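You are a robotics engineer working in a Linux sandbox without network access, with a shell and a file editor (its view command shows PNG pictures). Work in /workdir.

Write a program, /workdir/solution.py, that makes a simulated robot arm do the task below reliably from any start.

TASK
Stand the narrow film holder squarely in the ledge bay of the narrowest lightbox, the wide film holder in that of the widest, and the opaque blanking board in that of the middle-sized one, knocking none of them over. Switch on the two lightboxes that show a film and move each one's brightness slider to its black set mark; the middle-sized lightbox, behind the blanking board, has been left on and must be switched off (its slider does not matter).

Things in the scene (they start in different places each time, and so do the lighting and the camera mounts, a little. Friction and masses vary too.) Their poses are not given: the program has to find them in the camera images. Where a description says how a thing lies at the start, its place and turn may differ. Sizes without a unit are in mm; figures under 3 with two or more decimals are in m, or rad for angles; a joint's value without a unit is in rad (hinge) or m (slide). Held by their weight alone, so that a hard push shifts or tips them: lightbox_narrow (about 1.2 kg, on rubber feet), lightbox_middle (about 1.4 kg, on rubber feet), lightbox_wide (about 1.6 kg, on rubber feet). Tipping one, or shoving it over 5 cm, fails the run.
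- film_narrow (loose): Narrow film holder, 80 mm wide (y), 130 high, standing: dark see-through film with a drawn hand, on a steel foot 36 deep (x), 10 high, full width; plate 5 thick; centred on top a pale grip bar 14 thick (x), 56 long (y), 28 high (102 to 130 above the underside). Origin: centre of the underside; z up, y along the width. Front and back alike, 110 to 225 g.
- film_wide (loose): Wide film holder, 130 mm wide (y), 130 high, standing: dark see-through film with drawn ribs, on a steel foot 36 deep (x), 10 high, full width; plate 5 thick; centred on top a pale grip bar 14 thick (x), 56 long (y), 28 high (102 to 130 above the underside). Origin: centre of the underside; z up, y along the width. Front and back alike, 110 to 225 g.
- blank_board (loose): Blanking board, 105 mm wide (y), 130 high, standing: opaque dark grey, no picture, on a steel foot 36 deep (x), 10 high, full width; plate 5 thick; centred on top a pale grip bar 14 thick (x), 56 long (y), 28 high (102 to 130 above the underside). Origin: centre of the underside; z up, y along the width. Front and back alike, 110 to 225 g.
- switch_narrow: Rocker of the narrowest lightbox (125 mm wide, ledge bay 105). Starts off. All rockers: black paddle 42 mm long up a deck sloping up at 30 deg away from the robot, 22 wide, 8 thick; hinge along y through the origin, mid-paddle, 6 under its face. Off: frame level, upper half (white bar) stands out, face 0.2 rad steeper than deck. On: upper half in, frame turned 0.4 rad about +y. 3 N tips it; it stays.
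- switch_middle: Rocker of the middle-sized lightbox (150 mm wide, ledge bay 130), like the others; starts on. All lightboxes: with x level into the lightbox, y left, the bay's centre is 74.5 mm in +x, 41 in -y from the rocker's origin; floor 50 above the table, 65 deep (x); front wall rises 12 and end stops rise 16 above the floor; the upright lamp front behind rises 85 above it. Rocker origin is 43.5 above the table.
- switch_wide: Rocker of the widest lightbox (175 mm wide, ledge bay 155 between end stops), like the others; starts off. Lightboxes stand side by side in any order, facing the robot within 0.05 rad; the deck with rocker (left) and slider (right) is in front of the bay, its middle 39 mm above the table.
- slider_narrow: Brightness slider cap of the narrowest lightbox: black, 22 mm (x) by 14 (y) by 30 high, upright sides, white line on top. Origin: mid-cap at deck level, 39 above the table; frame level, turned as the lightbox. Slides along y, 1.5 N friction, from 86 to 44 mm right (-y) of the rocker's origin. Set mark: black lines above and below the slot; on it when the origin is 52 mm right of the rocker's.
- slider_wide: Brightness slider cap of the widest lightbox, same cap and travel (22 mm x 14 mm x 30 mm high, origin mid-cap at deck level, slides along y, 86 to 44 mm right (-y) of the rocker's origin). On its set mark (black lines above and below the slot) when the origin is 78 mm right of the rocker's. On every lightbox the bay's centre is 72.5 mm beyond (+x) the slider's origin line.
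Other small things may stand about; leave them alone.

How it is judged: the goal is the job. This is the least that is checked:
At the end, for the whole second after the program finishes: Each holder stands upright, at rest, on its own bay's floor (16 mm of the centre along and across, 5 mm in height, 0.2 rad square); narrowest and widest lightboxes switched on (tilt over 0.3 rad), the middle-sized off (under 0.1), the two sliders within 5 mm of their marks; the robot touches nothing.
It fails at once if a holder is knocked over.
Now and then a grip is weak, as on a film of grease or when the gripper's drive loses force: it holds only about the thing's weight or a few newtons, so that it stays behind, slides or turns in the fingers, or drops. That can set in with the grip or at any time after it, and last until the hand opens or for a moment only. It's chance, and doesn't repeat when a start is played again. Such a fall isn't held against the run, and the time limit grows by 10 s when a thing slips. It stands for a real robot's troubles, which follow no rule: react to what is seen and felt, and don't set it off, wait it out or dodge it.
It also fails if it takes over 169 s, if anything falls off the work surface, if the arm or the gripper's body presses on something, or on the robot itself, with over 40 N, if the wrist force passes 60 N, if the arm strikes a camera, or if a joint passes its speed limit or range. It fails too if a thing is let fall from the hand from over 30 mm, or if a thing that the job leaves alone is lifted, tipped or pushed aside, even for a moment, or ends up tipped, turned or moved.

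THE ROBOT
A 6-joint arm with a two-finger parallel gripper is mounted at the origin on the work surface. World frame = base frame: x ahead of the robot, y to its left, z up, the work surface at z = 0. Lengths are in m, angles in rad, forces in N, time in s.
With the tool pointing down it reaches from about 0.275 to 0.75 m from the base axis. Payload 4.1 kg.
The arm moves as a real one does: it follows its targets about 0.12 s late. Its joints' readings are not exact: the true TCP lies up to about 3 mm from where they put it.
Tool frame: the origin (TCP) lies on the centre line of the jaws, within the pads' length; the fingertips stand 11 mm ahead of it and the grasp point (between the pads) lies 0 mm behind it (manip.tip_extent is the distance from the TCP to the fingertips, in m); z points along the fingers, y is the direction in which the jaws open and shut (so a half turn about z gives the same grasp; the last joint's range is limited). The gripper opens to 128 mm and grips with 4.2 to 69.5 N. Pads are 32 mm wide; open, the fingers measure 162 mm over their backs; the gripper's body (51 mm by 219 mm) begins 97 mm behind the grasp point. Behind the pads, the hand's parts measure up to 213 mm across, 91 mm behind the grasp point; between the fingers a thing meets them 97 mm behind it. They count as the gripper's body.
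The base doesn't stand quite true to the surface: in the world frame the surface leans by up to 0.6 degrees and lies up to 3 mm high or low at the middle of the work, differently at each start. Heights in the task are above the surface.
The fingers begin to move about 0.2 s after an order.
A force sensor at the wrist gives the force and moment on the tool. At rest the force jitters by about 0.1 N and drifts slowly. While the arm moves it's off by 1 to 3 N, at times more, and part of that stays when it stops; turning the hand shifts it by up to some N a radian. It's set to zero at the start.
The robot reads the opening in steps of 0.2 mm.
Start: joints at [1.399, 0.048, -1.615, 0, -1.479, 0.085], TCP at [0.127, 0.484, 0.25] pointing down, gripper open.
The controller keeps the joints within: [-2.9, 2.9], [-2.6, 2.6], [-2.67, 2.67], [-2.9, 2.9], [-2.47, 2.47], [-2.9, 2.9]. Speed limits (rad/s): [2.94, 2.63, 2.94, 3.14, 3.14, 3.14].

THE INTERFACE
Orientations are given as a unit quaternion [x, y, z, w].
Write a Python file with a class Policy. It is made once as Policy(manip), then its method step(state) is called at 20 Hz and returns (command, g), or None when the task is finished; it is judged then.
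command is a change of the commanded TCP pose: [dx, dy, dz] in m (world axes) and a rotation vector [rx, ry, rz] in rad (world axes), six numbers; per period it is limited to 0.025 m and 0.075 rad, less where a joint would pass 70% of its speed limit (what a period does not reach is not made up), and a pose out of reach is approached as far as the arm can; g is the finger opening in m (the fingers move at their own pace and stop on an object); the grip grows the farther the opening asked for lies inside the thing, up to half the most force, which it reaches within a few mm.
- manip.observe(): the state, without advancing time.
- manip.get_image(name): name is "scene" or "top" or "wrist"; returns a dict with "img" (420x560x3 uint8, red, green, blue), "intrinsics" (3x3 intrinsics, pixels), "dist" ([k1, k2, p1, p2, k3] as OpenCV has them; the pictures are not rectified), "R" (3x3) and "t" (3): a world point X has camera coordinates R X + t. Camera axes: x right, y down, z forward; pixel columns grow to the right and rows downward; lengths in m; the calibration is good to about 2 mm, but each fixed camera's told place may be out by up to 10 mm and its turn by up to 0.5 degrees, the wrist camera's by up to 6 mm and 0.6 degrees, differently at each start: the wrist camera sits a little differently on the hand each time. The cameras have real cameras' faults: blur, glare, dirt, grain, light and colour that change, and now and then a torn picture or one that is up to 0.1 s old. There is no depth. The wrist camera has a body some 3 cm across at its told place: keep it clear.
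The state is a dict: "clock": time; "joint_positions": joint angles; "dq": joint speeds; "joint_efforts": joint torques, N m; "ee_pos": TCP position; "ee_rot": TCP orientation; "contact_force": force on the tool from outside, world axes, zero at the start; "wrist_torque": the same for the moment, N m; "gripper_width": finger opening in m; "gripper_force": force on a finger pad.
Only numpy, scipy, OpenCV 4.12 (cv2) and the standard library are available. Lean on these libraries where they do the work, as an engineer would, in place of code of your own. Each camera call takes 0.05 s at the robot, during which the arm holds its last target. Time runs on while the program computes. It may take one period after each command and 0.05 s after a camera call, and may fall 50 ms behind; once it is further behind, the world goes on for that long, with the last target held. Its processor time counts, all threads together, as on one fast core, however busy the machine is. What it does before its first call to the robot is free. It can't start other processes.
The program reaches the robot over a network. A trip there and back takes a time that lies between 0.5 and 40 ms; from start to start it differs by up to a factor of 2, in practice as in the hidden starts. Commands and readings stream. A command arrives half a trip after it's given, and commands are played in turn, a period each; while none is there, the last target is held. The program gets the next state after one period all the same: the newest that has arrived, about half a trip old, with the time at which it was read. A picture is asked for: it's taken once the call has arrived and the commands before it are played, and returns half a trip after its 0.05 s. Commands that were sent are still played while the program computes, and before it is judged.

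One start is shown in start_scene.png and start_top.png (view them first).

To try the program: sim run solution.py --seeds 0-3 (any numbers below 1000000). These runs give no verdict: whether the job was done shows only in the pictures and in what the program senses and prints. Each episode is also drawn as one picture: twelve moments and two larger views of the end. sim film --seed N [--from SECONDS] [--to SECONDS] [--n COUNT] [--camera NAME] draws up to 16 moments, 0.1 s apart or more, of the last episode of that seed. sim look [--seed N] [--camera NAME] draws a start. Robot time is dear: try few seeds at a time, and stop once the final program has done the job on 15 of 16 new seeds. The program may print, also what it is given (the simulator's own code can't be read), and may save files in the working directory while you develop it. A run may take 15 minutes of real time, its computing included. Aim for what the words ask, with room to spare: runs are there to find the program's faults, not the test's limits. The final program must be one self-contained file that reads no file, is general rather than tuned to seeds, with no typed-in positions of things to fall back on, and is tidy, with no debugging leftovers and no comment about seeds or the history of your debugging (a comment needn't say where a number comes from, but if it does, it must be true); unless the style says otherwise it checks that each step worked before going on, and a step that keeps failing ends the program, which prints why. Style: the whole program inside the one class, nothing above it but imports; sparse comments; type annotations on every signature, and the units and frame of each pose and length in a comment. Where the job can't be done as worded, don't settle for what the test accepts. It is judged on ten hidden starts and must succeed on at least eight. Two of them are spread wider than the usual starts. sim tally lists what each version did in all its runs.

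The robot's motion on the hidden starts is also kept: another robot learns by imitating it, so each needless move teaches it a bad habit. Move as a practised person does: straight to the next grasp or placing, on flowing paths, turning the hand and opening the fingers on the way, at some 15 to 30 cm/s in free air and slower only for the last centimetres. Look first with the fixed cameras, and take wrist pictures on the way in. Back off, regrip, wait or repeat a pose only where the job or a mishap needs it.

View /workdir/start_scene.png

View /workdir/start_top.png

```bash
cd /workdir; ls -la; sim --help; sim run --help; sim look --help; sim film --help; python3 -V; nproc; pip list 2>/dev/null
```

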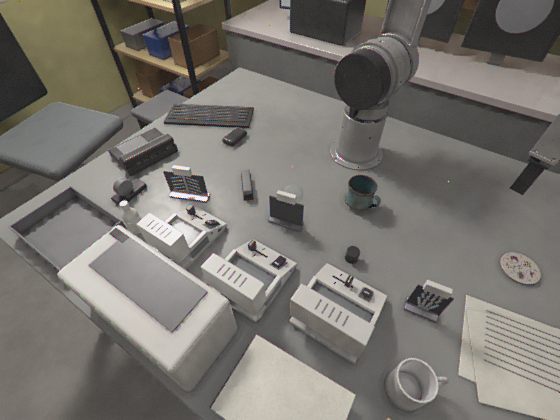

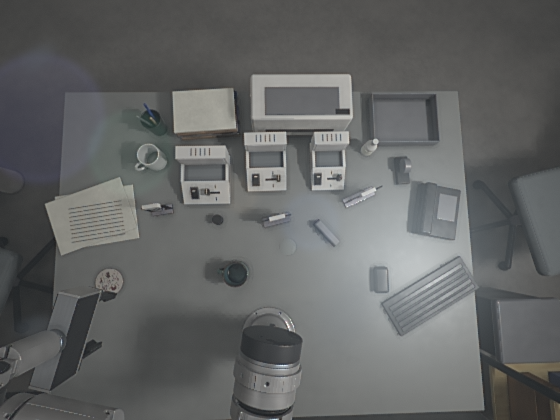

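```text
total 624
drwxr-xr-x  3 agent agent   4096 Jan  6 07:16 .
drwxr-xr-x 23 root  root    4096 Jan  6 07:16 ..
drwxr-xr-x  2 agent agent   4096 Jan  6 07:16 pics
-rw-r--r--  1 agent agent 374866 Jan  1  1970 start_scene.png
-rw-r--r--  1 agent agent 249295 Jan  1  1970 start_top.png
usage: sim [-h] {run,look,film,tally} ...

positional arguments:
  {run,look,film,tally}

options:
  -h, --help            show this help message and exit
usage: sim run [-h] [--seeds SEEDS] [--film] program

positional arguments:
  program

options:
  -h, --help     show this help message and exit
  --seeds SEEDS
  --film
usage: sim look [-h] [--seed SEED] [--camera CAMERA]

options:
  -h, --help       show this help message and exit
  --seed SEED
  --camera CAMERA
usage: sim film [-h] [--seed SEED] [--from START] [--to STOP] [--n N]
                [--camera CAMERA]

options:
  -h, --help       show this help message and exit
  --seed SEED
  --from START
  --to STOP
  --n N
  --camera CAMERA
Python 3.13.15
4
```

```bash
cd /workdir; python3 -c "import cv2,scipy,numpy;print(cv2.__version__,scipy.__version__,numpy.__version__)"; python3 -c "import matplotlib"; for s in 0 1; do for c in top scene wrist; do sim look --seed $s --camera $c; done; done; ls pics; sim tally
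```

```text
4.12.0 1.16.1 2.3.5
picture: /workdir/pics/look_1.png
picture: /workdir/pics/look_2.png
picture: /workdir/pics/look_3.png
picture: /workdir/pics/look_4.png
picture: /workdir/pics/look_5.png
picture: /workdir/pics/look_6.png
look_1.png
look_2.png
look_3.png
look_4.png
look_5.png
look_6.png
no runs yet
Traceback (most recent call last):
  File "<string>", line 1, in <module>
    import matplotlib
ModuleNotFoundError: No module named 'matplotlib'
```

```bash
cd /workdir; python3 -c "
import cv2,numpy as np
I=[cv2.imread(f'pics/look_{i}.png') for i in range(1,7)]
print([i.shape for i in I])
cv2.imwrite('pics/m.png',np.vstack([np.hstack(I[:3]),np.hstack(I[3:])]))"
```

View /workdir/pics/m.png

```text
[(420, 560, 3), (420, 560, 3), (420, 560, 3), (420, 560, 3), (420, 560, 3), (420, 560, 3)]
```

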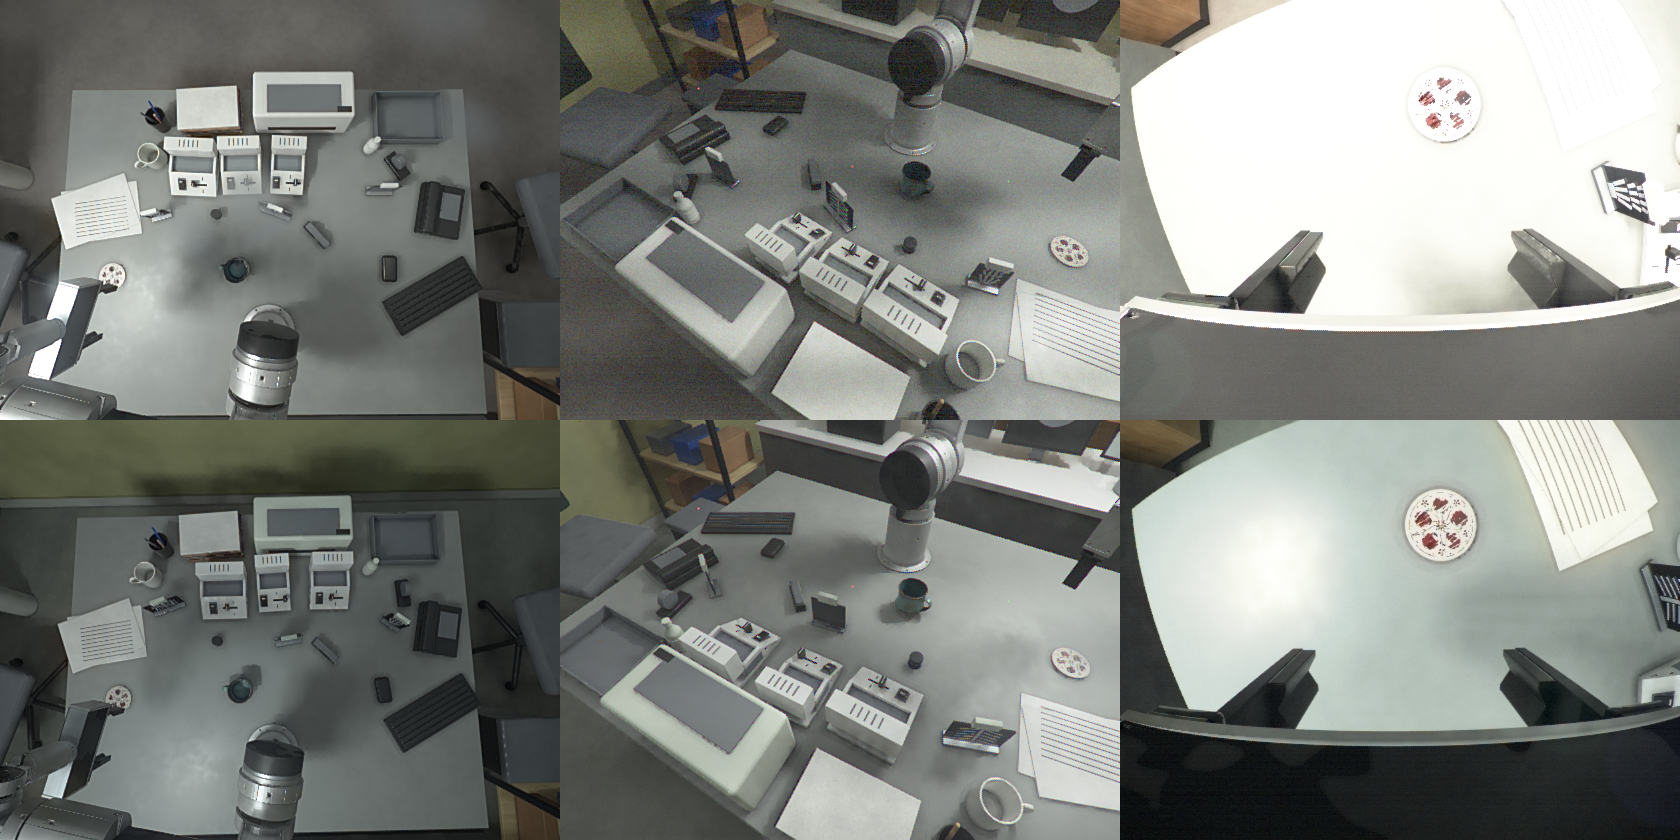

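```bash
cd /workdir; mkdir -p data; cat > probe0.py <<'E'
import numpy as np, pickle, time, os
from scipy.spatial.transform import Rotation as Ro
np.set_printoptions(precision=4,suppress=True)
class Policy:
    def __init__(s,m):
        s.m=m
    def step(s,st):
        print(st, s.m.tip_extent, [a for a in dir(s.m) if a[0]!='_'])
        R=Ro.from_quat(st['ee_rot']).as_matrix();print(R)
        d={'st':st}
        for n in ['top','scene','wrist']:
            im=s.m.get_image(n); d[n]=im
            print(n,{k:v for k,v in im.items() if k!='img'}, 'pos',-im['R'].T@im['t'])
        print('cam in tool',R.T@(-im['R'].T@im['t']-st['ee_pos']),R.T@im['R'].T)
        pickle.dump(d,open('data/p0.pkl','wb'))
        return None
E
sim run probe0.py --seeds 0; ls data pics
```

```text
seed 0: ran (1.56 s, 0.1 s of it while the program computed)
  peaks (forces smoothed over 0.04 s; joint_speed as a share of its limit): {'wrist_N': 0.03, 'joint_speed': 0.0}
  printed:
    {'clock': 0.0, 'joint_positions': array([ 1.3989,  0.0482, -1.6156,  0.0001, -1.4789,  0.0849]), 'dq': array([ 0.0002, -0.0003, -0.0006, -0.0003, -0.0009, -0.0001]), 'joint_efforts': array([  0.0082, -37.1906,  30.2416,  -1.3966,   0.0124,   0.0022]), 'ee_pos': array([0.1269, 0.4831, 0.249 ]), 'ee_rot': array([ 0.7918,  0.6107, -0.0004,  0.0004]), 'contact_force': array([0., 0., 0.]), 'wrist_torque': array([-0.0001, -0.0009,  0.0006]), 'gripper_force': 0.0, 'gripper_width': 0.128526} 0.011 ['Unreachable', 'get_image', 'observe', 'tip_extent']
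    [[ 0.254   0.9672 -0.0003]
     [ 0.9672 -0.254  -0.0011]
     [-0.0011  0.     -1.    ]]
    top {'intrinsics': array([[306.3142,   0.    , 278.45  ],
           [  0.    , 306.3142, 210.1242],
           [  0.    ,   0.    ,   1.    ]]), 'dist': array([0., 0., 0., 0., 0.]), 'R': array([[-0.0102, -0.9999, -0.0039],
           [-0.9941,  0.0105, -0.1083],
           [ 0.1083,  0.0027, -0.9941]]), 't': array([-0.0351,  0.4595,  1.1532])} pos [ 0.3315 -0.0431  1.196 ]
    scene {'intrinsics': array([[320.4075,   0.    , 281.2413],
           [  0.    , 320.4513, 205.6675],
           [  0.    ,   0.    ,   1.    ]]), 'dist': array([-0.033 ,  0.0374,  0.0003, -0.0001, -0.013 ]), 'R': array([[-0.5325,  0.8463,  0.0154],
           [ 0.6674,  0.431 , -0.6073],
           [-0.5206, -0.3132, -0.7943]]), 't': array([ 0.2523, -0.2474,  1.2129])} pos [0.9309 0.273  0.8093]
    wrist {'intrinsics': array([[299.1888,   0.    , 279.5   ],
           [  0.    , 300.0025, 209.5   ],
           [  0.    ,   0.    ,   1.    ]]), 'dist': array([-0.1858,  0.02  ,  0.    ,  0.    ,  0.    ]), 'R': array([[ 0.967 , -0.2548,  0.0001],
           [-0.248 , -0.941 ,  0.2302],
           [-0.0586, -0.2226, -0.9731]]), 't': array([0.0098, 0.4565, 0.5508])} pos [0.136  0.5547 0.4309]
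    cam in tool [ 0.0714 -0.0094 -0.1821] [[-0.0008 -0.9734 -0.2291]
     [ 1.     -0.0008 -0.0001]
     [-0.0001 -0.2291  0.9734]]
1 run
data:
p0.pkl

pics:
look_1.png
look_2.png
look_3.png
look_4.png
look_5.png
look_6.png
m.png
```

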